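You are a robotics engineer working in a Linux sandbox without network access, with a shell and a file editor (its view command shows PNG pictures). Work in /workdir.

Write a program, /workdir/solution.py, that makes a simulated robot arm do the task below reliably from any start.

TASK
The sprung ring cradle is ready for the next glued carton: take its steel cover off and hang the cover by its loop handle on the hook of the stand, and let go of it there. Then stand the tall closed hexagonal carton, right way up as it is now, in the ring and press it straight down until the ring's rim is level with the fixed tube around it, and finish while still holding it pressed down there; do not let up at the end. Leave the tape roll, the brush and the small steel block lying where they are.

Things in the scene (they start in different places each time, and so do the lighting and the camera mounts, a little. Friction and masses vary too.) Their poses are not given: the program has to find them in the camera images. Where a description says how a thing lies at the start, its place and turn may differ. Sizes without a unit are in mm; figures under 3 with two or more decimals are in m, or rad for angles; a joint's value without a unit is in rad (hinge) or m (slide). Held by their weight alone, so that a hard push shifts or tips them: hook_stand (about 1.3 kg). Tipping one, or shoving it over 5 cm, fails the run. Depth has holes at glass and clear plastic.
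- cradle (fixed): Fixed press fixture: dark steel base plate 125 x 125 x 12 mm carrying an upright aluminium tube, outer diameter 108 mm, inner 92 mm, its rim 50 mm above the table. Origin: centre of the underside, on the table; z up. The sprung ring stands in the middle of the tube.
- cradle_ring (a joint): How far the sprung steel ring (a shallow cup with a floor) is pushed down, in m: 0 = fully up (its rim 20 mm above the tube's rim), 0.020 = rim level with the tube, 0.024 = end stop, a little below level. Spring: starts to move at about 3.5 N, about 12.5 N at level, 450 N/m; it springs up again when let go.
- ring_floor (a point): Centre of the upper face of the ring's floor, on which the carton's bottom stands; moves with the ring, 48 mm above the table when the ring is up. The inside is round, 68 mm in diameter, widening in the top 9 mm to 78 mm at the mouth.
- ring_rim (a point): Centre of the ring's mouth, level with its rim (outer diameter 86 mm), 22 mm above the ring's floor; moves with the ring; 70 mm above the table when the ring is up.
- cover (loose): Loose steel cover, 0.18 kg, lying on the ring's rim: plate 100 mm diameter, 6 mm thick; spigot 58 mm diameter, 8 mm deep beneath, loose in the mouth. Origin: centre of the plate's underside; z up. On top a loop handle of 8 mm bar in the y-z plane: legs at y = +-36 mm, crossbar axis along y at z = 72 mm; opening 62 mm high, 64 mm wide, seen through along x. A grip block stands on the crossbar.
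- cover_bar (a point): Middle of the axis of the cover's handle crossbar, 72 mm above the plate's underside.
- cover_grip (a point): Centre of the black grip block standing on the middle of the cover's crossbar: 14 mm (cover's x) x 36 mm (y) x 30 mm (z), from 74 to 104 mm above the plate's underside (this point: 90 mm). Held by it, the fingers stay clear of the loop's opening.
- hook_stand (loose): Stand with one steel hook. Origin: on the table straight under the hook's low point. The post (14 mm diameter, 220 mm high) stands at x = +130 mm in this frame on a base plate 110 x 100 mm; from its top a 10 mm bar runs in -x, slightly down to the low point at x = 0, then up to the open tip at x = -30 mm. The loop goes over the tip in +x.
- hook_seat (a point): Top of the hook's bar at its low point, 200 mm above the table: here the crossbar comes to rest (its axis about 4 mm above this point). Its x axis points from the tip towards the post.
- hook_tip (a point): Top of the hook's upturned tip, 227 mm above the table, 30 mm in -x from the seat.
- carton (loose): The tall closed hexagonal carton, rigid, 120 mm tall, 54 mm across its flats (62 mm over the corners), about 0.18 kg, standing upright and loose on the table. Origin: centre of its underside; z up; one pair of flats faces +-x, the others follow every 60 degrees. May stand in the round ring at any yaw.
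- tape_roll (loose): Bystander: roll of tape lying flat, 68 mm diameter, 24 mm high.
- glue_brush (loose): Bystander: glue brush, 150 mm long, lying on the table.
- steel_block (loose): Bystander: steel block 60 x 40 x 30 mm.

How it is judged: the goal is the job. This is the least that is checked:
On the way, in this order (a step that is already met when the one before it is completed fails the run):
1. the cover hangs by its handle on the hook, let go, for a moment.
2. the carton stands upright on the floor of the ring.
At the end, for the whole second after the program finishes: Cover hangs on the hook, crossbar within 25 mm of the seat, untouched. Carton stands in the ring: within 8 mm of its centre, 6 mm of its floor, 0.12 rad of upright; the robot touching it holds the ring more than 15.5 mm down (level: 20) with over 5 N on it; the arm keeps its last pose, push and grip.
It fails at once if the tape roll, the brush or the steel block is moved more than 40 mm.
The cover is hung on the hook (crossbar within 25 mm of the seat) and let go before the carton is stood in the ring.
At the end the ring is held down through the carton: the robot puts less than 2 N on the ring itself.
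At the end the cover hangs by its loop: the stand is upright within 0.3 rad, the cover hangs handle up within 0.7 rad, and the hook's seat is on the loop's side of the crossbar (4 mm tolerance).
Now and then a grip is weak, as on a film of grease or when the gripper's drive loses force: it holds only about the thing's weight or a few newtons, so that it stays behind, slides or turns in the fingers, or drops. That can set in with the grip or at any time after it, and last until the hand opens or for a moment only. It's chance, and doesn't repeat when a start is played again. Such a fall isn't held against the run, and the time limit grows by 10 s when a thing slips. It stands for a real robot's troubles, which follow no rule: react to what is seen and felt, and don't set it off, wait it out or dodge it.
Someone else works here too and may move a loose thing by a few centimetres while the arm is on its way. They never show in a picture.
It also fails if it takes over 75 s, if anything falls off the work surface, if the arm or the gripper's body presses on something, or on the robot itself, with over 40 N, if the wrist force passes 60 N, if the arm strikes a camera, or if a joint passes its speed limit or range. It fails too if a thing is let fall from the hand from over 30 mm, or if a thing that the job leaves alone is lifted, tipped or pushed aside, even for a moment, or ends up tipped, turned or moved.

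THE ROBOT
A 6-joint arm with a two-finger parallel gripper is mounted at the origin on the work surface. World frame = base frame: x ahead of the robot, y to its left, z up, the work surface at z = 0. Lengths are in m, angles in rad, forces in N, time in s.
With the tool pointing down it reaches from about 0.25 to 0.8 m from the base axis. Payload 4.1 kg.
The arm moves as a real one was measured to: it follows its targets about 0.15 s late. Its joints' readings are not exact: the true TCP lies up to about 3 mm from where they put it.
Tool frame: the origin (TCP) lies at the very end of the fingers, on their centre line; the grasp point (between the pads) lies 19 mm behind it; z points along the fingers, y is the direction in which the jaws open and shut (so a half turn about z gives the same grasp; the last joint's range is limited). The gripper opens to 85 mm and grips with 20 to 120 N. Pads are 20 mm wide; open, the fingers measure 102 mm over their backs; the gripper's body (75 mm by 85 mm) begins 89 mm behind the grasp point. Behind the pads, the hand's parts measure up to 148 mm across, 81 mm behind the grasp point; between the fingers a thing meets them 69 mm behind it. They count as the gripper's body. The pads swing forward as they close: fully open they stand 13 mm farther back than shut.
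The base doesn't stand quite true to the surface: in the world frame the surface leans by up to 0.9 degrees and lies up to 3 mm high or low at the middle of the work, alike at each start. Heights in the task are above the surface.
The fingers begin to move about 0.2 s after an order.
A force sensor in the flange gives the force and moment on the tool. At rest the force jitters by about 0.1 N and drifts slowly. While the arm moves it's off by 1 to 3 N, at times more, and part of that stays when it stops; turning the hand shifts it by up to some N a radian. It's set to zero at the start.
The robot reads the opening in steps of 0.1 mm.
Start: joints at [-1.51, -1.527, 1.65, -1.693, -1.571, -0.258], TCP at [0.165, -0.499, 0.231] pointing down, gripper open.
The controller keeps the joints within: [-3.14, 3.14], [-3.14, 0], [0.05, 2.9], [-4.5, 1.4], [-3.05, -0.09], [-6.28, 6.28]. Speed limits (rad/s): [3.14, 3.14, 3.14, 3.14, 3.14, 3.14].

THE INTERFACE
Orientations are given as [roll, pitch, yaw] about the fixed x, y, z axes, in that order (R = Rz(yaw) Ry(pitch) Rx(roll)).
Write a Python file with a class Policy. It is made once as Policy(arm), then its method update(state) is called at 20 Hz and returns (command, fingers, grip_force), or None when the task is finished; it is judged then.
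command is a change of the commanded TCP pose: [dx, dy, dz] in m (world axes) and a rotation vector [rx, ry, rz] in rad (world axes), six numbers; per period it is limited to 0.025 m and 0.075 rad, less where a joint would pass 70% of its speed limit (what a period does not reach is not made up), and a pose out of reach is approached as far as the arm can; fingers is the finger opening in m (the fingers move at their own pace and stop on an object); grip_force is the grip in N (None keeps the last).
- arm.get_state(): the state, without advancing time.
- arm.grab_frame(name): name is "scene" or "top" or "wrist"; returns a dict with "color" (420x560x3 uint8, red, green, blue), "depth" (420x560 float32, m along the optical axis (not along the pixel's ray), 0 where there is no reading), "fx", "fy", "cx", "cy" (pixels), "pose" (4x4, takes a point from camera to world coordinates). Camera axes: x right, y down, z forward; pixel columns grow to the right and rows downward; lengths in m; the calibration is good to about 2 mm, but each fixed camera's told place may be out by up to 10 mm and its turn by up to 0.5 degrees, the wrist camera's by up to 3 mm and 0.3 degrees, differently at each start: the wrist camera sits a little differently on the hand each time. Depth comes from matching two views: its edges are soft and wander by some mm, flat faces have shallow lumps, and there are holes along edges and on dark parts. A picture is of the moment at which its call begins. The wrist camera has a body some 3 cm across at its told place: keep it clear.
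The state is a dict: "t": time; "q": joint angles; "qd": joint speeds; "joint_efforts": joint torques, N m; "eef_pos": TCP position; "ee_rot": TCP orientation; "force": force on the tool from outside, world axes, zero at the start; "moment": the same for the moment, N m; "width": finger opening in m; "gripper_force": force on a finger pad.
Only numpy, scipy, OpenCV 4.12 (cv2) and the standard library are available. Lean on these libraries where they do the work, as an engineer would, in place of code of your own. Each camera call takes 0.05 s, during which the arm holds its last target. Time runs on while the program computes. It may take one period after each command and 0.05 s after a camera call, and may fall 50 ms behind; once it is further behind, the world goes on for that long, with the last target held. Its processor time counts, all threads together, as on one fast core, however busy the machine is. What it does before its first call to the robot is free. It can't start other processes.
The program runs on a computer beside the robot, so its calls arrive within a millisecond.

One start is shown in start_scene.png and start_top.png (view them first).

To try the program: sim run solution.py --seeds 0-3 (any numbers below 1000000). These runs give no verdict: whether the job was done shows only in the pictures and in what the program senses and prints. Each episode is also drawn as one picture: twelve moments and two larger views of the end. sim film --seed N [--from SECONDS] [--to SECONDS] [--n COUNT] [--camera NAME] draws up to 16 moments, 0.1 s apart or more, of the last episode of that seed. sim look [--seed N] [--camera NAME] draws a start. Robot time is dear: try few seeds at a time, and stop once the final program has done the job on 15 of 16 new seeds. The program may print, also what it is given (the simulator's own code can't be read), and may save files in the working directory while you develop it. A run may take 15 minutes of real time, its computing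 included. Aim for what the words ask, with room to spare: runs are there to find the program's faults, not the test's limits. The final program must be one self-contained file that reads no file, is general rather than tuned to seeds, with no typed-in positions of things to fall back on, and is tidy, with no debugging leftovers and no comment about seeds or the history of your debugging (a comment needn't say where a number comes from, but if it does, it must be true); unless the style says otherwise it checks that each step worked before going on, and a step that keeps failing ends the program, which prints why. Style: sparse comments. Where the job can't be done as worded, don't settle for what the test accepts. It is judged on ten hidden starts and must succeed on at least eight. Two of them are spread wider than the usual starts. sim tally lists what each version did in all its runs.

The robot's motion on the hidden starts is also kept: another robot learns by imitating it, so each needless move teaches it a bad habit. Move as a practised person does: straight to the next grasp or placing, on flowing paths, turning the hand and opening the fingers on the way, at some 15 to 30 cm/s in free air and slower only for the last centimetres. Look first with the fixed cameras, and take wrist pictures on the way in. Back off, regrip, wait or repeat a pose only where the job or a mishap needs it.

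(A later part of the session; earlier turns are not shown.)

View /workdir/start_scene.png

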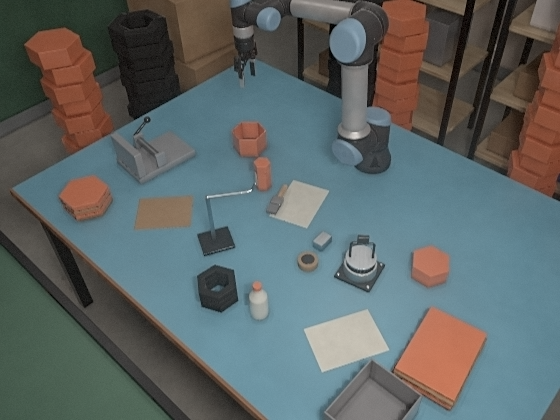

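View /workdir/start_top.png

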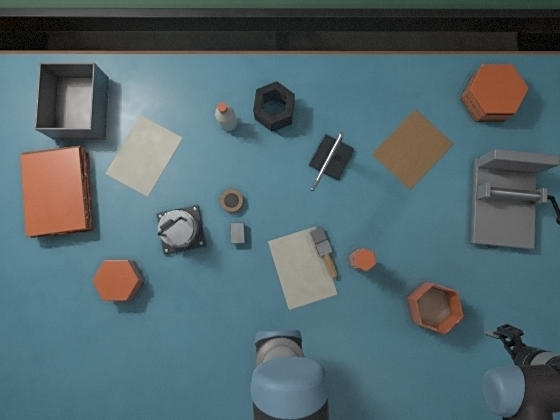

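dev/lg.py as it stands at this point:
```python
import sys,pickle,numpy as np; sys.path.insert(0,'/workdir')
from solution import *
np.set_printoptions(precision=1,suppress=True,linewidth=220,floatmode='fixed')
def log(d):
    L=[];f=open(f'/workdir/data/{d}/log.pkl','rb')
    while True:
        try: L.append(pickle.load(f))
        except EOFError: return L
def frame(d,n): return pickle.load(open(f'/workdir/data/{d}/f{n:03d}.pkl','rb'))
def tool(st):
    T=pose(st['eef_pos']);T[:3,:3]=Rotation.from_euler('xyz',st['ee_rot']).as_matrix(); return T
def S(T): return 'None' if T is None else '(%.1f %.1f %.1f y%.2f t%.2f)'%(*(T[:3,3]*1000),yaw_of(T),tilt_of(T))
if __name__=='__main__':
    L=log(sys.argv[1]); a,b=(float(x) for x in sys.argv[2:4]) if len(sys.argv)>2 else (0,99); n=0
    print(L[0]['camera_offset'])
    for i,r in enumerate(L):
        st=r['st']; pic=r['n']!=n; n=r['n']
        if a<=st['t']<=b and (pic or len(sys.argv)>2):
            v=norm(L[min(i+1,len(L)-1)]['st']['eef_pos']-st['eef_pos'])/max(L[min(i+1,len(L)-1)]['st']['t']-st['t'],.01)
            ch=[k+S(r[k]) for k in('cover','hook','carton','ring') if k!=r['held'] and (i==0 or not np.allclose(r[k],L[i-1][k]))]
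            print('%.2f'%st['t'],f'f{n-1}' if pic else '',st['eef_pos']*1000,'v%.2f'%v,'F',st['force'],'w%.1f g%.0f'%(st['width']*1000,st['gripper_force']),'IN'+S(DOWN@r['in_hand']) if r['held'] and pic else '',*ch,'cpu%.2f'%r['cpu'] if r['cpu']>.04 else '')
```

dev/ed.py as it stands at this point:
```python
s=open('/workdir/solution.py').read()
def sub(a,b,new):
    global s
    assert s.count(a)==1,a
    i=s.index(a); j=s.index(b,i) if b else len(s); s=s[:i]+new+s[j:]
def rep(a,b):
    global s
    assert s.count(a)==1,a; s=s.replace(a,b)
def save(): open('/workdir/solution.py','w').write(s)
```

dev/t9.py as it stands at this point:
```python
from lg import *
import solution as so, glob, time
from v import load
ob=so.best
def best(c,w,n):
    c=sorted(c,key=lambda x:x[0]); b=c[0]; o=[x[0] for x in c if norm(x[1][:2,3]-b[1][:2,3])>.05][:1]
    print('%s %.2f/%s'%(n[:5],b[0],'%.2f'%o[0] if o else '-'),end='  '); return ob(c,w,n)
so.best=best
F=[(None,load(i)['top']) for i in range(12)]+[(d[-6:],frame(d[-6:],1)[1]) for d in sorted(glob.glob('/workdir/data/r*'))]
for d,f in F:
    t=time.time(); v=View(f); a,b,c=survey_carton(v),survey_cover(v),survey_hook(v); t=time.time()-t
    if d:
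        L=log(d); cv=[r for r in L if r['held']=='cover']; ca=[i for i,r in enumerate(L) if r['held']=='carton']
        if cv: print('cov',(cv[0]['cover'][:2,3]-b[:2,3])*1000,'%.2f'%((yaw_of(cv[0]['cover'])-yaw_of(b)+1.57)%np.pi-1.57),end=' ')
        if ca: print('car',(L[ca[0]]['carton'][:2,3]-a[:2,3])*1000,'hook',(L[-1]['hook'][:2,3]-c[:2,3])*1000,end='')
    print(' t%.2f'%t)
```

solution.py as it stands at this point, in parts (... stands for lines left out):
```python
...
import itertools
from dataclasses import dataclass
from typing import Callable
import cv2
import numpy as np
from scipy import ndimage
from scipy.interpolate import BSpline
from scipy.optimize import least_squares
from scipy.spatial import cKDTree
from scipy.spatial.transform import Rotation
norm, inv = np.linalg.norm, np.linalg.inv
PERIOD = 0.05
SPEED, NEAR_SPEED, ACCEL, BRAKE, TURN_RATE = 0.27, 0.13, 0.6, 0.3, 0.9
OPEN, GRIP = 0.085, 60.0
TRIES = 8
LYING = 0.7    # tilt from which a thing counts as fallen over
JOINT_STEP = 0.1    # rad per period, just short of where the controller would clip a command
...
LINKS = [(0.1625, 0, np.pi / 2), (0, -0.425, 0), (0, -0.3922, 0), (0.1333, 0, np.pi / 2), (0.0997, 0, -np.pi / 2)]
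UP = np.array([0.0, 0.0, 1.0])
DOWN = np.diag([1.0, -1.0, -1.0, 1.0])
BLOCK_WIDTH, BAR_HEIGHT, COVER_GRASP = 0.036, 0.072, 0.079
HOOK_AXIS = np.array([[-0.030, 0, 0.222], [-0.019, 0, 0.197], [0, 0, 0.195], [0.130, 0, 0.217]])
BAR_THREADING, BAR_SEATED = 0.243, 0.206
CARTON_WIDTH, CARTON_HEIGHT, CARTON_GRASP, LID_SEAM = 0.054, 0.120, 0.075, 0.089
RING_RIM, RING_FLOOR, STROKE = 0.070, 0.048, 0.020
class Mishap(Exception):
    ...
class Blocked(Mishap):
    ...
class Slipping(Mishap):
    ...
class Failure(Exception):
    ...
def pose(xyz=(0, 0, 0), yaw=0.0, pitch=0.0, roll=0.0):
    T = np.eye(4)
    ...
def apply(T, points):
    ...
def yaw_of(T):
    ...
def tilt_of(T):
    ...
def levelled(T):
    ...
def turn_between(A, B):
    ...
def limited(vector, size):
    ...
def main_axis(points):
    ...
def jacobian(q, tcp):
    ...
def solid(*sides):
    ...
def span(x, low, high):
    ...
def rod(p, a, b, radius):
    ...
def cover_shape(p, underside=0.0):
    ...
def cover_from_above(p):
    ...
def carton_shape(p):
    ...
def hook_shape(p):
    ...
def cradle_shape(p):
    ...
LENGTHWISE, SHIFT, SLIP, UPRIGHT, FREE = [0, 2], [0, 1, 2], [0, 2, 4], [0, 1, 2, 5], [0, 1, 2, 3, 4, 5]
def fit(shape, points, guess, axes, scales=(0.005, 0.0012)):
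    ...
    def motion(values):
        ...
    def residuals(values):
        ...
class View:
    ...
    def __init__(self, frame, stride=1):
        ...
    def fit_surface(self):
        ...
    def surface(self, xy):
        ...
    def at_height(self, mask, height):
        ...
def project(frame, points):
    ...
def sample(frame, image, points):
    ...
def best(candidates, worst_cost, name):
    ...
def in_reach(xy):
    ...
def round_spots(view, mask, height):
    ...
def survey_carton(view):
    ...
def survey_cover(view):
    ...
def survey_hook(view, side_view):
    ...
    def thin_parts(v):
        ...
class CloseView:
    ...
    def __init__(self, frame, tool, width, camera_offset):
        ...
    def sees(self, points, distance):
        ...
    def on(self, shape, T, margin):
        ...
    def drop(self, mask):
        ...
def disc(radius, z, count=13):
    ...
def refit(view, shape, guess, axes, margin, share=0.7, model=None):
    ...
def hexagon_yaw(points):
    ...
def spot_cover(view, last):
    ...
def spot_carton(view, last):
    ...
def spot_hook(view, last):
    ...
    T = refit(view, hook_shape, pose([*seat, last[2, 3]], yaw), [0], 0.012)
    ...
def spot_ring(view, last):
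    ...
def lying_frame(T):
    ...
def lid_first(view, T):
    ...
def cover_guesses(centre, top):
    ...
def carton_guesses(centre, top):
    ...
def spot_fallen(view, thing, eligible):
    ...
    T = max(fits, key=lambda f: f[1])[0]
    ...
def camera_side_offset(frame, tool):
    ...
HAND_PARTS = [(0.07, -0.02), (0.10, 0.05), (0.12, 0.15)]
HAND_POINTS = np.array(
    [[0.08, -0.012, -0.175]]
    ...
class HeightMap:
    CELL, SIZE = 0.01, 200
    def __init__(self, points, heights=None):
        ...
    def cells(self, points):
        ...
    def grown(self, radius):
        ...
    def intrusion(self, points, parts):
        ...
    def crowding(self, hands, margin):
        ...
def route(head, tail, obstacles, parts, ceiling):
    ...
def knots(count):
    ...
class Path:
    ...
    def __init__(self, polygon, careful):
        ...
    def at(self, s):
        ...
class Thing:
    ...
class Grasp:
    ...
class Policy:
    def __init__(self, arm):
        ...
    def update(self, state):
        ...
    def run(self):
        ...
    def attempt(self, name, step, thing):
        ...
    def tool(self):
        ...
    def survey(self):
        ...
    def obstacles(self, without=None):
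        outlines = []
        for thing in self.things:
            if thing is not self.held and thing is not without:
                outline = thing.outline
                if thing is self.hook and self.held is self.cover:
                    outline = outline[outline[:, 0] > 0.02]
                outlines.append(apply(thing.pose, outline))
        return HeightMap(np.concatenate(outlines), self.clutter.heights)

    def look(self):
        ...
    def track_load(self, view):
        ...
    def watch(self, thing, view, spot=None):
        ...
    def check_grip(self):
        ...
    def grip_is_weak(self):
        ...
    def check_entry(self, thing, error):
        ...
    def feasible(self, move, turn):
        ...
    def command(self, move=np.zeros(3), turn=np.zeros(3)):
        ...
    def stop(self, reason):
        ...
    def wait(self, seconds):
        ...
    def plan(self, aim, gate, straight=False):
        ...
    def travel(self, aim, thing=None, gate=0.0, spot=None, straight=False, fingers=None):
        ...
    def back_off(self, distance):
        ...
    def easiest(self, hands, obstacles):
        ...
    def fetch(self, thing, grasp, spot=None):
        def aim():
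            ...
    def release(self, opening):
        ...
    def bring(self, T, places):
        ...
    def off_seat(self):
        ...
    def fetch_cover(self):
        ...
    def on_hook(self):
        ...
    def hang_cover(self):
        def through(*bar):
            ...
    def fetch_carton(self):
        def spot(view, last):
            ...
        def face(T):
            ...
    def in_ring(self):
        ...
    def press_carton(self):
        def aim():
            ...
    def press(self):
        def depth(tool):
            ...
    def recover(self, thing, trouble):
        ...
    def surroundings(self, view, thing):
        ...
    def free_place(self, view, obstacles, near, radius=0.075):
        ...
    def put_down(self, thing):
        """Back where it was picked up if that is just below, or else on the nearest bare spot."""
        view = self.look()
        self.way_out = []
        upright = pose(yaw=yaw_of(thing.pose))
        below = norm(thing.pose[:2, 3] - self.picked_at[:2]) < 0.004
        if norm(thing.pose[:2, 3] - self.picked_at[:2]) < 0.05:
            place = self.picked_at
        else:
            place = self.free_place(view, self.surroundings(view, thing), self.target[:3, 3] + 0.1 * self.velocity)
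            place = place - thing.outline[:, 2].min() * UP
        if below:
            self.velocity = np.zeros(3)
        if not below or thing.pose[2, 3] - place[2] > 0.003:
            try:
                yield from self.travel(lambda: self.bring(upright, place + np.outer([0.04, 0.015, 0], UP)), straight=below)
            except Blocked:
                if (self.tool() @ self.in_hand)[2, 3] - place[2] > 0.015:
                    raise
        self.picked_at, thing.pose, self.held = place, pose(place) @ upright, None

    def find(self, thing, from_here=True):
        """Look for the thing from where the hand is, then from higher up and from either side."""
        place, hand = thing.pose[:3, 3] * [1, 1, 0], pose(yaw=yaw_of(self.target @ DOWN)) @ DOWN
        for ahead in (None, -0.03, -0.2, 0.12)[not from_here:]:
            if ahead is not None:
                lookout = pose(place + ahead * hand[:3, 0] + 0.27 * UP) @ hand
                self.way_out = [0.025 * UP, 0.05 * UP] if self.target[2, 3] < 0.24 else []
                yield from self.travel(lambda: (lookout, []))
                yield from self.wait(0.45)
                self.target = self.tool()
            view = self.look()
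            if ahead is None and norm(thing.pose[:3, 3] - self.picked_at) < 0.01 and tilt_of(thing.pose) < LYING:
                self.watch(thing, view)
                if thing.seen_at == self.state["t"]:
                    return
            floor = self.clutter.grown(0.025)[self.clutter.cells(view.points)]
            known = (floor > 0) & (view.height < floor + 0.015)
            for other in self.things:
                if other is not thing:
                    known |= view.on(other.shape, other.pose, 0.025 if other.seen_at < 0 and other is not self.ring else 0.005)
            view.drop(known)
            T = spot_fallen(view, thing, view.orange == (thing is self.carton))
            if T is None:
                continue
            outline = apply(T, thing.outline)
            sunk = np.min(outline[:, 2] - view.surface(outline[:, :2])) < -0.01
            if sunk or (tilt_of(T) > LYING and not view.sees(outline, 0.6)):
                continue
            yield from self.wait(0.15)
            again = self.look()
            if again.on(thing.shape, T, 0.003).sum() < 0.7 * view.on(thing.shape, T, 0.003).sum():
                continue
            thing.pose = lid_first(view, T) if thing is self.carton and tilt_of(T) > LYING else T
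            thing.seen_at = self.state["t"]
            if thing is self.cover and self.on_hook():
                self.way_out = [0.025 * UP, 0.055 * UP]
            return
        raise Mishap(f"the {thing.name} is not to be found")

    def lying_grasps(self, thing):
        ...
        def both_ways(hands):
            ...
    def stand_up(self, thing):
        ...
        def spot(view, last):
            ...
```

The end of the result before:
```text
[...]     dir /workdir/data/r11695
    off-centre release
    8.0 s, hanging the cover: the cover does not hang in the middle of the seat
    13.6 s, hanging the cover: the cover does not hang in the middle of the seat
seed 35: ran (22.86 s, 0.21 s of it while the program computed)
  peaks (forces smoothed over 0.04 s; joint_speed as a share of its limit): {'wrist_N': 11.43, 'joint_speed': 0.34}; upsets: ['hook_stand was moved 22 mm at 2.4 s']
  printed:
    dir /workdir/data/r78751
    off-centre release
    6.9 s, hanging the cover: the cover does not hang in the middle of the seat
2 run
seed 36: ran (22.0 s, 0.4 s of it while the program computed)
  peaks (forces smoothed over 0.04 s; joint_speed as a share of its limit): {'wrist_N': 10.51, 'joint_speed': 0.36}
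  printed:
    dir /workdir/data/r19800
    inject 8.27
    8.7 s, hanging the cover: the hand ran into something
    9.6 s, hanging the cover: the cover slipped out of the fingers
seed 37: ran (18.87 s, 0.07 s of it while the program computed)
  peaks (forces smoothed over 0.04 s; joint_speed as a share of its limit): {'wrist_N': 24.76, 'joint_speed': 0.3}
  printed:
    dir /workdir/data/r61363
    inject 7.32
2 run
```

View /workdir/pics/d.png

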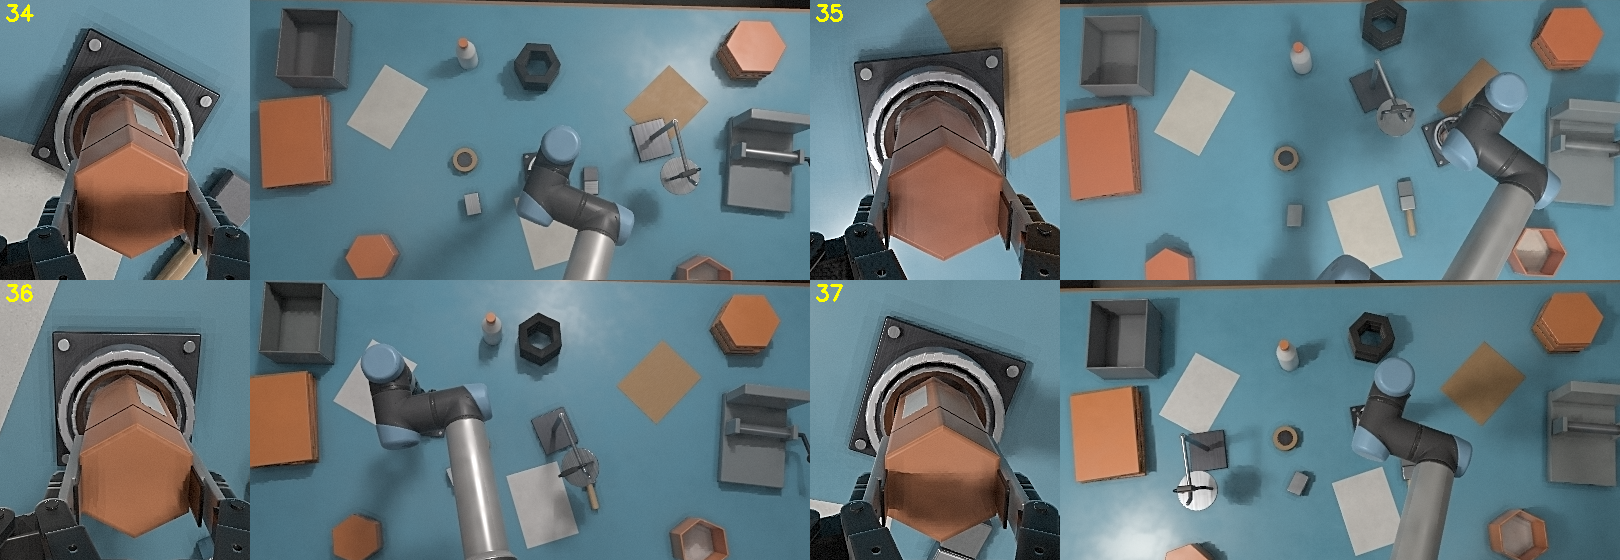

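```bash
cd /workdir/dev; python3 lg.py r11695 | awk '$1>7.5&&$1<15.5' | cut -c1-230; python3 lg.py r61363 7.3 8.3 | cut -c1-200
```

```text
8.01 f25 [ 486.6 -363.9  214.7] v0.00 F [ 0.7 -0.4 -0.4] w60.9 g0  cover(491.8 -382.3 130.7 y0.26 t0.33) 
8.36 f26 [ 486.6 -363.8  214.7] v0.00 F [ 0.9 -0.4 -0.0] w77.4 g0  cpu0.22
8.70 f27 [ 486.6 -363.8  214.7] v0.00 F [ 0.9 -0.5  0.0] w85.0 g0  cover(493.6 -387.7 128.9 y0.25 t0.49) 
9.05 f28 [ 486.5 -363.7  226.3] v0.14 F [ 0.7 -0.5 -1.5] w85.0 g0  cover(504.5 -395.6 134.3 y1.32 t0.49) 
9.35 f29 [ 493.7 -368.0  262.8] v0.09 F [ 0.2 -1.2 -0.5] w79.0 g0  cover(500.9 -393.1 132.8 y1.07 t0.48) 
9.55 f30 [ 499.8 -358.9  273.2] v0.11 F [-0.1 -1.8  1.5] w70.0 g0  cover(502.2 -393.3 132.7 y1.03 t0.51) 
9.75 f31 [ 505.4 -338.6  273.8] v0.11 F [ 0.8 -2.3  0.2] w70.0 g0  cover(502.0 -391.7 132.4 y1.06 t0.49) 
9.95 f32 [ 510.5 -321.7  272.7] v0.06 F [ 0.5 -1.4  1.2] w70.0 g0  cover(503.8 -391.9 132.8 y0.99 t0.51) 
10.15 f33 [ 509.6 -322.5  258.0] v0.14 F [ 0.8 -1.5  0.9] w70.0 g0  cover(503.1 -389.5 132.0 y1.04 t0.49) 
10.35 f34 [ 503.9 -334.0  235.8] v0.12 F [ 0.5 -1.3  2.1] w70.0 g0  cover(493.9 -383.8 128.1 y0.48 t0.50) cpu0.04
10.55 f35 [ 495.4 -340.5  218.7] v0.06 F [ 0.7 -1.9  0.4] w70.0 g0  cover(505.3 -385.2 130.9 y0.59 t0.49) 
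10.75 f36 [ 491.9 -340.5  213.1] v0.03 F [ 0.7 -2.1  1.5] w70.0 g0  cover(501.6 -387.2 131.3 y0.86 t0.50) 
12.05 f37 [ 492.0 -354.7  208.8] v0.06 F [ 0.4 -2.0 -1.4] w28.2 g60 IN(32.4 0.0 -77.4 y-0.00 t0.41) 
12.35 f38 [ 493.8 -366.3  223.0] v0.07 F [ 0.1 -1.1 -1.4] w28.2 g60 IN(31.3 0.0 -77.8 y-0.00 t0.40) 
12.65 f39 [ 495.4 -377.9  237.4] v0.03 F [-0.8 -1.0 -1.6] w28.2 g60 IN(32.2 0.0 -77.2 y-0.00 t0.41) 
13.05 f40 [ 494.1 -380.6  231.2] v0.06 F [-1.0 -0.7 -0.9] w28.2 g60 IN(32.5 0.0 -77.3 y-0.00 t0.41) 
13.60 f41 [ 492.7 -380.8  219.2] v0.00 F [-0.1 -0.8  0.8] w56.6 g0  cover(496.9 -385.0 135.0 y-0.24 t0.13) hook(490.0 -386.7 1.4 y0.29 t0.00) 
13.95 f42 [ 492.7 -380.8  219.1] v0.00 F [-0.4 -0.7  0.8] w77.4 g0  cover(497.1 -380.4 134.9 y-1.42 t0.07) carton(466.5 295.4 -1.8 y0.25 t0.00) 
0.0018661806071198009
7.32  [366.0 370.8 242.1] v0.13 F [ 0.3 -3.5 -1.2] w32.6 g63  
7.37 f23 [372.5 371.9 242.1] v0.13 F [ 1.3 -3.8 -1.6] w32.6 g63 IN(0.9 0.0 -79.8 y-0.00 t0.01) 
7.47  [385.3 374.1 241.0] v0.10 F [ 2.4 -4.0 -1.8] w32.6 g63  
7.52  [390.3 374.9 239.7] v0.11 F [ 1.6 -4.0 -1.4] w32.6 g63  
7.57 f24 [395.1 375.7 237.1] v0.11 F [ 1.1 -3.8  1.6] w37.9 g0 IN(0.9 0.0 -80.4 y-0.00 t0.01) 
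7.67  [402.1 376.8 228.8] v0.09 F [ 1.9 -4.7  0.2] w38.6 g0  
7.72  [404.1 377.1 224.9] v0.08 F [ 1.8 -4.4  1.0] w38.6 g0  
7.77 f25 [405.4 377.3 221.0] v0.07 F [ 2.2 -4.1  0.3] w38.6 g0 IN(9.0 0.0 -97.4 y-0.00 t0.05) 
7.87  [406.5 377.6 214.4] v0.01 F [-7.3 -8.5 34.0] w33.3 g40  
7.92  [406.4 377.7 214.8] v0.01 F [-4.3 -7.9 22.8] w32.0 g59  cover(413.6 378.5 116.9 y0.13 t0.03) 
7.97  [406.6 377.7 215.3] v0.00 F [-0.7 -6.5 13.1] w31.8 g59  
8.02  [406.6 377.7 215.4] v0.00 F [-0.5 -6.3 13.9] w31.8 g59  
8.07  [406.7 377.7 215.4] v0.00 F [-0.6 -6.1 13.5] w31.8 g59  
8.12  [406.8 377.7 215.5] v0.01 F [-0.7 -6.1 13.4] w31.8 g59  
8.17  [406.6 377.7 215.1] v0.01 F [ 1.9 -3.6 -0.1] w37.9 g0  
8.22  [406.6 377.6 214.6] v0.00 F [ 1.8 -4.0 -0.1] w45.3 g0  
8.27  [406.5 377.6 214.5] v0.00 F [ 1.8 -4.1  0.2] w52.8 g0
```

```bash
cd /workdir/dev; python3 - <<'E'
from ed import *
rep('''                    outline = outline[outline[:, 0] > 0.02]
''','''                    outline = outline[outline[:, 0] > 0.02]    # the loop is to go over the tip
                elif thing is self.hook and thing.seen_at < 0:
                    outline = (outline[::3, None] + disc(0.035, 0, 7)).reshape(-1, 3)    # it may get moved
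''')
rep('''                    known |= view.on(other.shape, other.pose, 0.025 if other.seen_at < 0 and other is not self.ring else 0.005)
''','''                    vague = other.seen_at < 0 and other is not self.ring
                    known |= view.on(other.shape, other.pose, 0.025 if vague else 0.005)
''')
rep('''            try:
                yield from self.travel(lambda: self.bring(upright, place + np.outer([0.04, 0.015, 0], UP)), straight=below)
''','''            way = place + np.outer([0.04, 0.015, 0], UP)
            try:
                yield from self.travel(lambda: self.bring(upright, way), straight=below)
''')
rep('''        below = norm(thing.pose[:2, 3] - self.picked_at[:2]) < 0.004
        if norm(thing.pose[:2, 3] - self.picked_at[:2]) < 0.05:
''','''        carried = norm(thing.pose[:2, 3] - self.picked_at[:2])
        below = carried < 0.004
        if carried < 0.05:
''')
rep('''        """Back where it was picked up if that is just below, or''','''        """Back where it was picked up if that is close by, or''')
save()
E
awk 'length>120' ../solution.py; python3 -m pyflakes ../solution.py 2>&1 | head
cat > t14.py <<'E'
from lg import *
import glob
for d in sorted(glob.glob('/workdir/data/r*')):
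    d=d[-6:]; L=log(d); r=L[-1]
    if r['held']!='carton' or not 'free' : continue
    name,f,st=frame(d,r['n']-1); v=View(f); Q=apply(inv(r['ring']),v.points[v.valid]); T=tool(st); rr=np.hypot(Q[:,0],Q[:,1]); front=(Q[:,:2]@T[:2,0]>.6*rr)&(Q[:,2]>.03)&(Q[:,2]<.08)
    a=np.median(Q[front&(abs(rr-.041)<.0015),2]); b=np.median(Q[front&(abs(rr-.0505)<.0015),2])
    i=max(i for i,x in enumerate(L) if x['held']=='carton' and (x['target']@x['in_hand'])[2,3]-x['ring'][2,3]>.052) if any(x['held']=='carton' for x in L) else 0
    print(d,'ring-tube %.1f  tube %.1f  depth %.1f  dF %.1f'%((a-b)*1e3,b*1e3,(r['ring'][2,3]+.048-(T@r['in_hand'])[2,3])*1e3,r['st']['force'][2]-np.mean([x['st']['force'][2] for x in L[i-4:i]])))
E
python3 t14.py; sed -n '1,/^class Policy/p' ../solution.py
```

```text
r01919 ring-tube -2.2  tube 50.5  depth 19.0  dF 12.4
r03137 ring-tube -1.1  tube 50.6  depth 19.0  dF 13.1
r03367 ring-tube -0.5  tube 50.2  depth 18.8  dF 11.9
r07428 ring-tube -1.1  tube 50.1  depth 19.0  dF 12.8
r11695 ring-tube -2.5  tube 50.8  depth 19.2  dF 13.3
r18234 ring-tube -1.4  tube 50.6  depth 18.9  dF 12.5
r19800 ring-tube -1.1  tube 50.2  depth 19.0  dF 12.7
r25797 ring-tube -0.5  tube 50.3  depth 19.3  dF 12.4
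r28434 ring-tube -1.3  tube 50.2  depth 19.2  dF 13.6
r28856 ring-tube -0.4  tube 49.8  depth 19.0  dF 12.2
r29914 ring-tube -6.0  tube 49.4  depth 11.3  dF 14.7
r38594 ring-tube -1.5  tube 50.1  depth 19.1  dF 12.7
r47142 ring-tube -0.4  tube 50.2  depth 19.1  dF 12.7
r47151 ring-tube -1.2  tube 49.4  depth 19.4  dF 12.7
r47954 ring-tube -1.0  tube 50.1  depth 19.3  dF 12.7
r50213 ring-tube -1.0  tube 50.0  depth 18.9  dF 12.6
r51514 ring-tube 0.1  tube 49.8  depth 19.2  dF 11.9
r54553 ring-tube -0.9  tube 50.0  depth 19.1  dF 12.4
r56954 ring-tube -0.1  tube 49.9  depth 19.2  dF 12.0
r58227 ring-tube -1.1  tube 49.6  depth 19.1  dF 13.0
r61363 ring-tube -1.9  tube 50.1  depth 19.1  dF 13.0
r61408 ring-tube -1.5  tube 50.4  depth 19.3  dF 12.7
r61685 ring-tube 0.1  tube 50.1  depth 17.8  dF 11.8
r62005 ring-tube -0.3  tube 50.5  depth 18.9  dF 12.1
r64436 ring-tube -1.1  tube 50.3  depth 19.2  dF 12.7
r64483 ring-tube -1.8  tube 50.2  depth 19.0  dF 13.1
r66997 ring-tube -0.6  tube 49.6  depth 19.1  dF 12.7
r71921 ring-tube -1.5  tube 50.4  depth 19.3  dF 13.0
r74309 ring-tube -0.8  tube 50.3  depth 19.2  dF 12.7
r78751 ring-tube -1.5  tube 50.2  depth 18.8  dF 12.4
r80534 ring-tube -0.4  tube 50.1  depth 19.1  dF 12.1
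r81525 ring-tube -2.5  tube 50.6  depth 19.1  dF 13.2
r84678 ring-tube -0.8  tube 50.2  depth 19.3  dF 12.8
r86750 ring-tube -3.1  tube 50.2  depth 19.2  dF 13.1
r92784 ring-tube -1.2  tube 50.3  depth 19.2  dF 12.7
r95112 ring-tube -2.9  tube 50.8  depth 19.2  dF 13.1
r98079 ring-tube -1.8  tube 50.8  depth 18.9  dF 12.7
"""Hang the cradle's cover on the hook, then stand the carton in the ring and hold it pressed."""
import itertools
from dataclasses import dataclass
from typing import Callable

import cv2
import numpy as np
from scipy import ndimage
from scipy.interpolate import BSpline
from scipy.optimize import least_squares
from scipy.spatial import cKDTree
from scipy.spatial.transform import Rotation

norm, inv = np.linalg.norm, np.linalg.inv

PERIOD = 0.05
SPEED, NEAR_SPEED, ACCEL, BRAKE, TURN_RATE = 0.27, 0.13, 0.6, 0.3, 0.9
OPEN, GRIP = 0.085, 60.0
TRIES = 8
LYING = 0.7    # tilt from which a thing counts as fallen over
JOINT_STEP = 0.1    # rad per period, just short of where the controller would clip a command
# Denavit-Hartenberg d, a and alpha of the arm's first five links.
LINKS = [(0.1625, 0, np.pi / 2), (0, -0.425, 0), (0, -0.3922, 0), (0.1333, 0, np.pi / 2), (0.0997, 0, -np.pi / 2)]
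UP = np.array([0.0, 0.0, 1.0])
DOWN = np.diag([1.0, -1.0, -1.0, 1.0])

BLOCK_WIDTH, BAR_HEIGHT, COVER_GRASP = 0.036, 0.072, 0.079
HOOK_AXIS = np.array([[-0.030, 0, 0.222], [-0.019, 0, 0.197], [0, 0, 0.195], [0.130, 0, 0.217]])
BAR_THREADING, BAR_SEATED = 0.243, 0.206
CARTON_WIDTH, CARTON_HEIGHT, CARTON_GRASP, LID_SEAM = 0.054, 0.120, 0.075, 0.089
RING_RIM, RING_FLOOR, STROKE = 0.070, 0.048, 0.020


class Mishap(Exception):
    """A step went wrong and may be tried again."""


class Blocked(Mishap):
    """The hand cannot go on along its path."""


class Slipping(Mishap):
    """The load is still in the hand, but not held firmly."""


class Failure(Exception):
    """The job cannot be finished."""


# Geometry

def pose(xyz=(0, 0, 0), yaw=0.0, pitch=0.0, roll=0.0):
    T = np.eye(4)
    T[:3, :3] = Rotation.from_euler("xyz", [roll, pitch, yaw]).as_matrix()
    T[:3, 3] = xyz
    return T


def apply(T, points):
    return np.asarray(points) @ T[:3, :3].T + T[:3, 3]


def yaw_of(T):
    return np.arctan2(-T[0, 1], T[1, 1])


def tilt_of(T):
    return np.arccos(np.clip(T[2, 2], -1, 1))


def levelled(T):
    return pose(T[:3, 3], yaw_of(T)) if tilt_of(T) < 0.06 else T


def turn_between(A, B):
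    return Rotation.from_matrix(B[:3, :3] @ A[:3, :3].T).as_rotvec()


def limited(vector, size):
    return vector * min(1.0, size / max(norm(vector), 1e-12))


def main_axis(points):
    return np.linalg.eigh(np.cov(points.T))[1][:, -1]


def jacobian(q, tcp):
    frames = [pose(yaw=np.pi)]
    for angle, (d, a, alpha) in zip(q, LINKS):
        frames.append(frames[-1] @ pose(d * UP, angle) @ pose([a, 0, 0], roll=alpha))
    axes, origins = np.array(frames)[:, :3, 2], np.array(frames)[:, :3, 3]
    return np.c_[np.cross(axes, tcp - origins), axes].T


# Signed distances to the things, each in its own frame

def solid(*sides):
    sides = np.array(sides)
    return norm(np.maximum(sides, 0), axis=0) + np.minimum(sides.max(0), 0)


def span(x, low, high):
    return np.maximum(low - x, x - high)


def rod(p, a, b, radius):
    axis = np.subtract(b, a)
    along = np.clip((p - a) @ axis / (axis @ axis), 0, 1)
    return norm(p - a - along[:, None] * axis, axis=1) - radius


def cover_shape(p, underside=0.0):
    x, y, z = abs(p[:, 0]), abs(p[:, 1]), p[:, 2]
    r = np.hypot(x, y)
    loop = solid(y - 0.036, span(z, -1, BAR_HEIGHT))
    return np.min([solid(r - 0.050, span(z, underside, 0.006)),
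                   solid(r - 0.029, span(z, -0.008, 0)),
                   np.sqrt(x ** 2 + loop ** 2 + np.minimum(z - 0.004, 0) ** 2) - 0.004,
                   solid(x - 0.007, y - BLOCK_WIDTH / 2, span(z, 0.074, 0.104))], axis=0)


def cover_from_above(p):
    """With a bottomless plate a fit cannot take the top face for the underside."""
    return cover_shape(p, underside=-1.0)


def carton_shape(p):
    """The frame used here has a corner along x, so that jaws along y meet two flats."""
    x, y = abs(p[:, 0]), abs(p[:, 1])
    return solid(np.maximum(y, 0.866 * x + 0.5 * y) - CARTON_WIDTH / 2,
                 span(p[:, 2], 0, CARTON_HEIGHT))


def hook_shape(p):
    bars = [rod(p, a, b, 0.005) for a, b in zip(HOOK_AXIS, HOOK_AXIS[1:])]
    return np.min(bars + [rod(p, HOOK_AXIS[-1], HOOK_AXIS[-1] * [1, 1, 0], 0.007)], axis=0)


def cradle_shape(p):
    r, z = np.hypot(p[:, 0], p[:, 1]), p[:, 2]
    bore = np.interp(z, [RING_RIM - 0.009, RING_RIM], [0.034, 0.039])
    return np.min([solid(span(r, 0.046, 0.054), z - 0.050),
                   solid(span(r, bore, 0.043), z - RING_RIM),
                   solid(r - 0.043, z - RING_FLOOR)], axis=0)


# The motions that a fit may use, of x, y, z, roll, pitch, yaw.
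LENGTHWISE, SHIFT, SLIP, UPRIGHT, FREE = [0, 2], [0, 1, 2], [0, 2, 4], [0, 1, 2, 5], [0, 1, 2, 3, 4, 5]


def fit(shape, points, guess, axes, scales=(0.005, 0.0012)):
    """Pose that lays the shape on the points, and the share of the points that it explains."""
    local = apply(inv(guess), points[::len(points) // 400 + 1])
    pivot = local.mean(0)

    def motion(values):
        twist = np.zeros(6)
        twist[axes] = values
        T = np.eye(4)
        T[:3, :3] = cv2.Rodrigues(twist[3:] / 0.05)[0]
        T[:3, 3] = twist[:3] + pivot - T[:3, :3] @ pivot
        return T

    def residuals(values):
        return np.r_[shape(apply(motion(values), local)), 0.05 * values]

    values = np.zeros(len(axes))
    for scale in scales:
        result = least_squares(residuals, values, loss="cauchy", f_scale=scale, x_scale=0.01,
                               max_nfev=10, ftol=2e-3)
        values = result.x
    return guess @ inv(motion(values)), np.mean(abs(result.fun) < 0.003)


# Perception

class View:
    """One picture as world points, with their heights above the work surface."""

    def __init__(self, frame, stride=1):
        self.frame = frame
        self.eye = frame["pose"][:3, 3]
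        depth = frame["depth"][::stride, ::stride]
        v, u = np.indices(depth.shape, np.float32) * stride
        rays = np.dstack([(u - frame["cx"]) / frame["fx"], (v - frame["cy"]) / frame["fy"],
                          np.ones_like(u)])
        self.rays = cv2.transform(rays, frame["pose"][:3, :3])
        self.points = self.eye + self.rays * depth[..., None]
        self.valid = depth > 0
        step = cv2.morphologyEx(depth, cv2.MORPH_GRADIENT, np.ones((3, 3), np.uint8))
        self.solid = self.valid & (step < 0.03)
        self.hsv = cv2.cvtColor(frame["color"][::stride, ::stride].copy(), cv2.COLOR_RGB2HSV)
        self.orange = ((self.hsv[..., 0] < 16) | (self.hsv[..., 0] > 175)) & (self.hsv[..., 1] > 50)
        self.plane = self.fit_surface()
        self.height = self.points @ np.r_[-self.plane[:2], 1] - self.plane[2]

    def fit_surface(self):
        p = self.points[::5, ::5][self.valid[::5, ::5]]
        p = p[norm(p[:, :2], axis=1) < 0.95]
        terms, plane = np.c_[p[:, :2], np.ones(len(p))], np.zeros(3)
        for band in (0.03, 0.012, 0.007, 0.005):
            near = abs(terms @ plane - p[:, 2]) < band
            if near.sum() > 100:
                plane = np.linalg.lstsq(terms[near], p[near, 2], rcond=None)[0]
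        return plane

    def surface(self, xy):
        return xy @ self.plane[:2] + self.plane[2]

    def at_height(self, mask, height):
        rays, normal = self.rays[mask], np.r_[-self.plane[:2], 1]
        reach = (height + self.plane[2] - self.eye @ normal) / (rays @ normal)
        return (self.eye + rays * reach[:, None])[:, :2]


def project(frame, points):
    x, y, z = np.moveaxis(apply(inv(frame["pose"]), points), -1, 0)
    return x / z * frame["fx"] + frame["cx"], y / z * frame["fy"] + frame["cy"], z


def sample(frame, image, points):
    u, v, _ = project(frame, points)
    return cv2.remap(image, u.astype(np.float32), v.astype(np.float32), cv2.INTER_LINEAR)


def best(candidates, worst_cost, name):
    cost, found = min(candidates, key=lambda c: c[0], default=(np.inf, None))
    if cost > worst_cost:
        raise Failure(f"the {name} is not to be seen")
    return found


def in_reach(xy):
    return abs(norm(xy, axis=-1) - 0.55) < 0.33


def round_spots(view, mask, height):
    """The largest discs that fit into the mask: their pixels with depth, centres and radii."""
    mask = cv2.morphologyEx((mask & view.valid).astype(np.uint8), cv2.MORPH_CLOSE, np.ones((9, 9)))
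    inside = cv2.GaussianBlur(cv2.distanceTransform(mask, cv2.DIST_L2, 5), (0, 0), 1)
    peaks = (inside > 4) & (inside < 30) & (inside == cv2.dilate(inside, np.ones((15, 15))))
    for (v, u), xy in zip(np.argwhere(peaks), view.at_height(peaks, height)):
        if in_reach(xy):
            spot = cv2.circle(np.zeros_like(mask), (int(u), int(v)), int(inside[v, u]), 1, -1) > 0
            yield spot & view.valid, xy, (inside[v, u] + 1) * (view.eye[2] - height) / view.frame["fx"]


def survey_carton(view):
    found = []
    for spot, xy, radius in round_spots(view, view.orange & (view.height > 0.1), CARTON_HEIGHT):
        cost = abs(radius - 0.027) / 0.01 + abs(np.median(view.height[spot]) - CARTON_HEIGHT) / 0.03
        found.append((cost, pose([*xy, 0])))
    return best(found, 1.3, "carton")


def survey_cover(view):
    plate = RING_RIM + 0.006
    handles = (view.height > 0.11) | ~view.valid
    handles = view.at_height(ndimage.binary_opening(handles, np.ones((2, 2))), RING_RIM + BAR_HEIGHT)
    found = []
    for spot, xy, radius in round_spots(view, ~view.orange & (view.height > 0.055), plate):
        bar = handles[norm(handles - xy, axis=1) < 0.042]
        if len(bar) > 10:
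            cost = abs(radius - 0.05) / 0.015 + abs(np.median(view.height[spot]) - plate) / 0.02
            cost += 2 * max(0, 1 - np.median(view.hsv[spot, 2]) / 70)
            x, y = main_axis(bar)
            found.append((cost, pose([*xy, RING_RIM], np.arctan2(-x, y))))
    return best(found, 1.3, "cover")


def survey_hook(view, side_view):
    """From afar the thin bar is a line of depth holes that ends over a dark plate."""
    def thin_parts(v):
        return cv2.GaussianBlur((~v.valid | (abs(v.height - 0.2) < 0.05)).astype(np.float32), (0, 0), 1)

    thin, side_thin = thin_parts(view), thin_parts(side_view)
    low = view.valid & (abs(view.height) < 0.06)
    dark = (low & (view.hsv[..., 1] < 70)) * np.where(view.hsv[..., 2] < 130, 1, 0.5)
    low, dark = (cv2.blur(mask.astype(np.float32), (3, 3)) for mask in (low, dark))
    x = np.linspace(-0.025, 0.13, 9)
    bar = np.c_[x, 0 * x, np.interp(x, HOOK_AXIS[:, 0], HOOK_AXIS[:, 2])]
    beside = np.r_[bar[:5] + [0, 0.025, 0], bar[:5] - [0, 0.025, 0], [[-0.048, 0, 0.222], [-0.06, 0, 0.222]]]
    base = np.array([[x, y, 0.01] for x in (0.09, 0.13, 0.17) for y in (-0.038, 0.038)])
    post = np.linspace([0.13, 0, 0.1], [0.13, 0, 0.2], 6)
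    camera_errors = np.mgrid[-3:4, -3:4, 0:1].reshape(3, -1, 1).transpose(1, 2, 0) * 0.009
    posts = view.at_height(thin > 0.8, HOOK_AXIS[-1, 2])
    posts = np.unique(np.round(posts[in_reach(0.9 * posts)] / 0.008), axis=0) * 0.008
    found = []
    for yaw in np.arange(-np.pi, np.pi, 0.1) if len(posts) else ():
        turn = pose(yaw=yaw)
        seats = posts - apply(turn, HOOK_AXIS[-1])[:2]
        seats = np.c_[seats, view.surface(seats)]
        score = sum(weight * sample(view.frame, image, seats[:, None] + apply(turn, p)).mean(1)
                    for weight, image, p in ((2, thin, bar), (1, low, beside), (1, dark, base), (0.5, thin, post)))
        T = pose(seats[score.argmax()] * [1, 1, 0], yaw)
        from_side = sample(side_view.frame, side_thin, apply(T, np.r_[bar, post]) + camera_errors).mean(1).max()
        found.append((-score.max() - 2 * from_side, T))
    return best(found, -3.8, "hook stand")


class CloseView:
    """A wrist picture: the points that stand above the surface, without the hand's own."""

    def __init__(self, frame, tool, width, camera_offset):
        self.frame = frame = dict(frame, pose=pose(tool[:3, 1] * camera_offset) @ frame["pose"])
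        self.tool = tool
        view = View(frame, 2)
        keep = view.solid & (view.height > 0.008)
        x, y, z = apply(inv(tool), view.points[keep]).T
        fingers = (abs(x) < 0.017) & (z < 0.004) & (abs(abs(y) - width / 2 - 0.008) < 0.011)
        body = (z < -0.062) & (abs(x) < 0.045) & (abs(y) < 0.085)
        keep[keep] = ~(fingers | body)
        self.points, self.height, self.orange = view.points[keep], view.height[keep], view.orange[keep]
        self.surface = view.surface

    def sees(self, points, distance):
        u, v, z = project(self.frame, points)
        return bool(np.all((z > 0.05) & (z < distance) & (abs(u - 280) < 275) & (abs(v - 150) < 148)))

    def on(self, shape, T, margin):
        mask = norm(self.points - T[:3, 3], axis=1) < 0.3
        mask[mask] = shape(apply(inv(T), self.points[mask])) < margin
        return mask

    def drop(self, mask):
        self.points, self.height, self.orange = self.points[~mask], self.height[~mask], self.orange[~mask]


def disc(radius, z, count=13):
    x, y = np.mgrid[-1:1:count * 1j, -1:1:count * 1j].reshape(2, -1)
    return np.c_[radius * x, radius * y, 0 * x + z][np.hypot(x, y) <= 1]


def refit(view, shape, guess, axes, margin, share=0.7, model=None):
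    points = view.points[view.on(shape, guess, margin)]
    if len(points) < 60:
        return None
    T, explained = fit(model or shape, points, guess, axes)
    return T if explained > share else None


def hexagon_yaw(points):
    return np.angle(np.sum(((points - points.mean(0)) @ [1, 1j, 0]) ** 6)) / 6


def spot_cover(view, last):
    if not view.sees(apply(last, np.r_[disc(0.05, 0, 3), [[0, 0, 0.104]]]), 0.5):
        return None
    x, y, z = apply(inv(last), view.points).T
    handle = np.c_[x, y][(np.hypot(x, y) < 0.07) & (abs(z - 0.085) < 0.03) & ~view.orange]
    if len(handle) < 25:
        return None
    bar = main_axis(handle)
    guess = last @ pose([*np.median(handle, axis=0), 0], np.arctan(-bar[0] / bar[1]))
    rough = refit(view, cover_shape, guess, UPRIGHT, 0.014, 0.5, cover_from_above)
    return None if rough is None else refit(view, cover_shape, rough, FREE, 0.006, 0.7, cover_from_above)


def spot_carton(view, last):
    p = apply(inv(last), view.points) - CARTON_HEIGHT * UP
    level = (norm(p[:, :2], axis=1) < 0.1) & (abs(p[:, 2]) < 0.014)
    top = p[level & view.orange]
    for _ in range(3):
        if len(top) < 80:
            return None
        centre, z = np.median(top[:, :2], axis=0), np.percentile(top[:, 2], 65)
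        top = p[level & (norm(p[:, :2] - centre, axis=1) < 0.042) & (abs(p[:, 2] - z) < 0.003)]
    if len(top) < 80 or not 0.026 < np.percentile(norm(top - top.mean(0), axis=1), 98) < 0.037:
        return None
    guess = last @ pose(top.mean(0), hexagon_yaw(top))
    if not view.sees(apply(guess, disc(0.036, CARTON_HEIGHT, 3)), 0.5):
        return None
    return refit(view, carton_shape, guess, UPRIGHT, 0.008)


def spot_hook(view, last):
    points = view.points[view.on(hook_shape, last, 0.08) & (abs(view.height - 0.213) < 0.018), :2]
    if len(points) < 60:
        return None
    axis, centre = cv2.fitLine(points.astype(np.float32), cv2.DIST_HUBER, 0.004, 1e-4, 1e-3).reshape(2, 2)
    axis *= np.sign(axis @ last[:2, 0])
    along, across = ((points - centre) @ np.array([axis, [-axis[1], axis[0]]]).T).T
    along = along[abs(across) < 0.008]
    if len(along) < 50 or np.ptp(along) < 0.05:
        return None
    yaw = np.arctan2(axis[1], axis[0])
    seat = centre + axis * (np.percentile(along, 1) + 0.031)
    guess = pose([*seat, view.surface(seat)], yaw)
    ahead, aside, below = apply(inv(view.tool) @ guess, HOOK_AXIS[0])
    if ahead > 0.025 or abs(aside) > 0.06:
        if not view.sees(apply(guess, [HOOK_AXIS[0] - [0.012, 0, 0], [0.02, 0, 0.2]]), 0.35):
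            return None
        T = refit(view, hook_shape, guess, LENGTHWISE, 0.008)
        return T if T is not None and view.on(lambda p: norm(p - HOOK_AXIS[0], axis=1), T, 0.012).sum() >= 5 else None
    if below > 0.06:
        return None
    # The hand may hide the tip. The bar's line and slope still show a move, though less exactly.
    seat = centre + axis * ((last[:2, 3] - centre) @ axis)
    T = refit(view, hook_shape, pose([*seat, last[2, 3]], yaw), [0], 0.012)
    if T is None:
        return None
    moved = apply(inv(last), T[:3, 3])
    return T if abs(moved[0]) > 0.008 or abs(moved[1]) > 0.003 else last


def spot_ring(view, last):
    if not view.sees(apply(last, disc(0.05, RING_RIM, 3)), 0.45):
        return None
    view.drop(view.height < 0.025)
    x, y, z = apply(inv(last), view.points).T
    rim = (abs(np.hypot(x, y) - 0.04) < 0.012) & (abs(z - RING_RIM) < 0.008)
    sectors = np.histogram(np.arctan2(y, x)[rim], 12, (-np.pi, np.pi))[0]
    return refit(view, cradle_shape, last, SHIFT, 0.012, 0.6) if np.sum(sectors > 3) >= 7 else None


def lying_frame(T):
    """The same origin and z axis, with y horizontal and x upward."""
    y = np.cross(T[:3, 2], UP)
    y /= norm(y)
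    lying = T.copy()
    lying[:3, :2] = np.c_[np.cross(y, T[:3, 2]), y]
    return lying


def lid_first(view, T):
    """A lying carton's pose with z towards the end that shows the lid's seam."""
    lines = cv2.morphologyEx(view.frame["color"][..., 0].astype(np.float32), cv2.MORPH_BLACKHAT, np.ones((5, 5)))
    z, y = np.meshgrid(LID_SEAM + np.linspace(-0.008, 0.008, 33), np.linspace(-0.012, 0.012, 13))
    patch = np.dstack([0 * y + CARTON_WIDTH / 2, y, z])
    return max(T, T @ pose(CARTON_HEIGHT * UP) @ DOWN,
               key=lambda end: sample(view.frame, lines, apply(lying_frame(end), patch)).mean(0).max())


def cover_guesses(centre, top):
    for yaw in np.arange(4) * np.pi / 4:
        yield cover_from_above, pose([*centre, top - 0.104], yaw)
    for yaw in np.arange(10) * np.pi / 5:
        yield cover_shape, pose([*centre, top - 0.045], yaw) @ pose([-0.003, 0, 0], pitch=1.98)


def carton_guesses(centre, top):
    for yaw in (0, np.pi / 6):
        yield carton_shape, pose([*centre, top - CARTON_HEIGHT], yaw)
    for yaw in np.arange(6) * np.pi / 6:
        yield carton_shape, (pose([*centre, top - CARTON_WIDTH / 2], yaw, np.pi / 2)
                             @ pose(-CARTON_HEIGHT / 2 * UP, np.pi / 2))


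def spot_fallen(view, thing, eligible):
    """The pose, standing or lying, that best explains the heap of points nearest its last place."""
    tall = view.points[eligible & (view.height > 0.035)]
    if len(tall) < 40:
        return None
    crowd = cKDTree(tall[:, :2]).query_ball_point(tall[:, :2], 0.02, return_length=True) > 25
    if not crowd.any():
        return None
    centre = tall[crowd][norm(tall[crowd, :2] - thing.pose[:2, 3], axis=1).argmin(), :2]
    for radius in (0.1, 0.075):
        heap = tall[norm(tall[:, :2] - centre, axis=1) < radius]
        centre = heap[:, :2].mean(0)
    points = view.points[norm(view.points[:, :2] - centre, axis=1) < 0.1]
    fits = [fit(shape, points, guess, FREE, (0.01, 0.003, 0.0012))
            for shape, guess in thing.guesses(centre, np.percentile(heap[:, 2], 98))]
    T = max(fits, key=lambda f: f[1])[0]
    return T if np.mean(abs(thing.shape(apply(inv(T), heap))) < 0.004) > 0.7 else None


def camera_side_offset(frame, tool):
    """The open fingers lie symmetric about the tool's centre line."""
    view = View(frame)
    x, y, z = apply(inv(tool), view.points[view.valid]).T
    pads = [y[(abs(x) < 0.005) & (abs(z + 0.035) < 0.015) & (abs(y - side) < 0.012)]
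            for side in (OPEN / 2, -OPEN / 2)]
    if min(map(len, pads)) < 20:
        return 0.0
    return np.clip(-(np.median(pads[0]) + np.median(pads[1])) / 2, -0.004, 0.004)


# Paths

# Fingers, knuckles and camera with their margins: (radius, underside above the TCP).
HAND_PARTS = [(0.07, -0.02), (0.10, 0.05), (0.12, 0.15)]
HAND_POINTS = np.array(
    [[0.08, -0.012, -0.175]]
    + [[0, side * y, z] for side in (-1, 1) for y, z in ((0.045, -0.005), (0.047, -0.04), (0.065, -0.09))]
    + [[x, y, z] for x in (-0.035, 0, 0.035) for y in (-0.04, -0.02, 0, 0.02, 0.04) for z in (-0.11, -0.2, -0.28)])


class HeightMap:
    CELL, SIZE = 0.01, 200

    def __init__(self, points, heights=None):
        self.heights = np.zeros((self.SIZE, self.SIZE), np.float32) if heights is None else heights.copy()
        np.maximum.at(self.heights, self.cells(points), points[:, 2])

    def cells(self, points):
        index = np.clip(np.round(points[..., :2] / self.CELL).astype(int) + self.SIZE // 2, 0, self.SIZE - 1)
        return index[..., 0], index[..., 1]

    def grown(self, radius):
        size = 2 * round(radius / self.CELL) + 1
        return cv2.dilate(self.heights, cv2.getStructuringElement(cv2.MORPH_ELLIPSE, (size, size)))

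    def intrusion(self, points, parts):
        """How far parts (radius, underside above the point) carried at the points lack clearance."""
        floor = np.max([self.grown(radius) - underside for radius, underside in parts], axis=0)
        return np.maximum(floor[self.cells(points)] - points[..., 2], 0)

    def crowding(self, hands, margin):
        """How far tool poses cut into obstacles, or take the wrist too near the base or too far out."""
        hands = np.array(hands)
        points = np.array([apply(hand, HAND_POINTS) for hand in hands])
        wrist = norm(hands[:, :2, 3] - 0.3 * hands[:, :2, 2], axis=1)
        return self.intrusion(points, [(margin, -0.4 * margin)]).sum(1) + np.maximum(abs(wrist - 0.53) - 0.27, 0)


def route(head, tail, obstacles, parts, ceiling):
    """Control points of the shortest of a family of splines that clears the obstacles."""
    head, tail = np.array(head), np.array(tail)
    chord = tail[0] - head[-1]
    side = np.cross(UP, chord)
    side /= max(norm(side), 1e-9)
    bulges, rises = (0, -0.04, 0.04, -0.09, 0.09, -0.16, 0.16), (0, 0.025, 0.05, 0.1, 0.15, 0.22)
    options = np.array([o for o in itertools.product(bulges, bulges, rises, rises) if o[0] * o[1] >= 0])
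    vias = head[-1] + np.outer([1 / 3, 2 / 3], chord) + options[:, :2, None] * side + options[:, 2:, None] * UP
    vias[..., 2] = np.minimum(vias[..., 2], ceiling)
    polygons = np.concatenate([np.tile(head, (len(vias), 1, 1)), vias, np.tile(tail, (len(vias), 1, 1))], axis=1)
    n = polygons.shape[1]
    free = np.linspace(max(len(head) - 1.5, 0), min(len(head) + 1.5, n - 2), 30)
    curves = BSpline.design_matrix(free, knots(n), 2).toarray() @ polygons
    steps = np.diff(polygons, axis=1)
    lengths = norm(steps, axis=2)
    bends = norm(np.diff(steps / (lengths[..., None] + 1e-9), axis=1), axis=2)
    lack = obstacles.intrusion(curves, parts) + np.maximum(0.27 - norm(curves[..., :2], axis=2), 0)
    cost = lengths.sum(1) + 0.012 * (bends ** 2).sum(1) + 4 * lack.max(1) + 20 * lack.mean(1)
    return polygons[cost.argmin()]


def knots(count):
    return np.r_[0, 0, np.arange(count - 1), count - 2, count - 2]


class Path:
    """A spline by arc length, with the speeds that its bends and its end allow."""

    def __init__(self, polygon, careful):
        n = len(polygon)
        curve = BSpline(knots(n), polygon, 2)(np.linspace(0, n - 2, 400))
        arc = np.r_[0, np.cumsum(norm(np.diff(curve, axis=0), axis=1))]
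        self.length, self.end = arc[-1], curve[-1]
        self.arc = np.linspace(0, self.length, max(int(self.length / 0.004), 4))
        self.points = np.column_stack([np.interp(self.arc, arc, c) for c in curve.T])
        ds = max(self.arc[1], 1e-6)
        bend = norm(np.gradient(np.gradient(self.points, ds, axis=0), ds, axis=0), axis=1)
        left = self.length - self.arc
        squared = np.clip(ACCEL / (bend + 1e-6), 0.06 ** 2, np.where(left < careful, NEAR_SPEED, SPEED) ** 2)
        squared = np.minimum(squared, 0.03 ** 2 + 2 * BRAKE * left)
        ahead = np.minimum.accumulate((squared + 2 * ACCEL * self.arc)[::-1])[::-1]
        self.speeds = np.sqrt(ahead - 2 * ACCEL * self.arc)

    def at(self, s):
        return np.array([np.interp(s, self.arc, c) for c in self.points.T])


@dataclass(eq=False)
class Thing:
    name: str
    pose: np.ndarray
    shape: Callable
    spot: Callable
    outline: np.ndarray
    guesses: Callable = None
    seen_at: float = -np.inf


@dataclass
class Grasp:
    hold: np.ndarray    # the tool in the thing's frame
    width: float
    depth: float        # how far the fingers reach over the thing
    opening: float
    tracked: bool = True


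class Policy:
```

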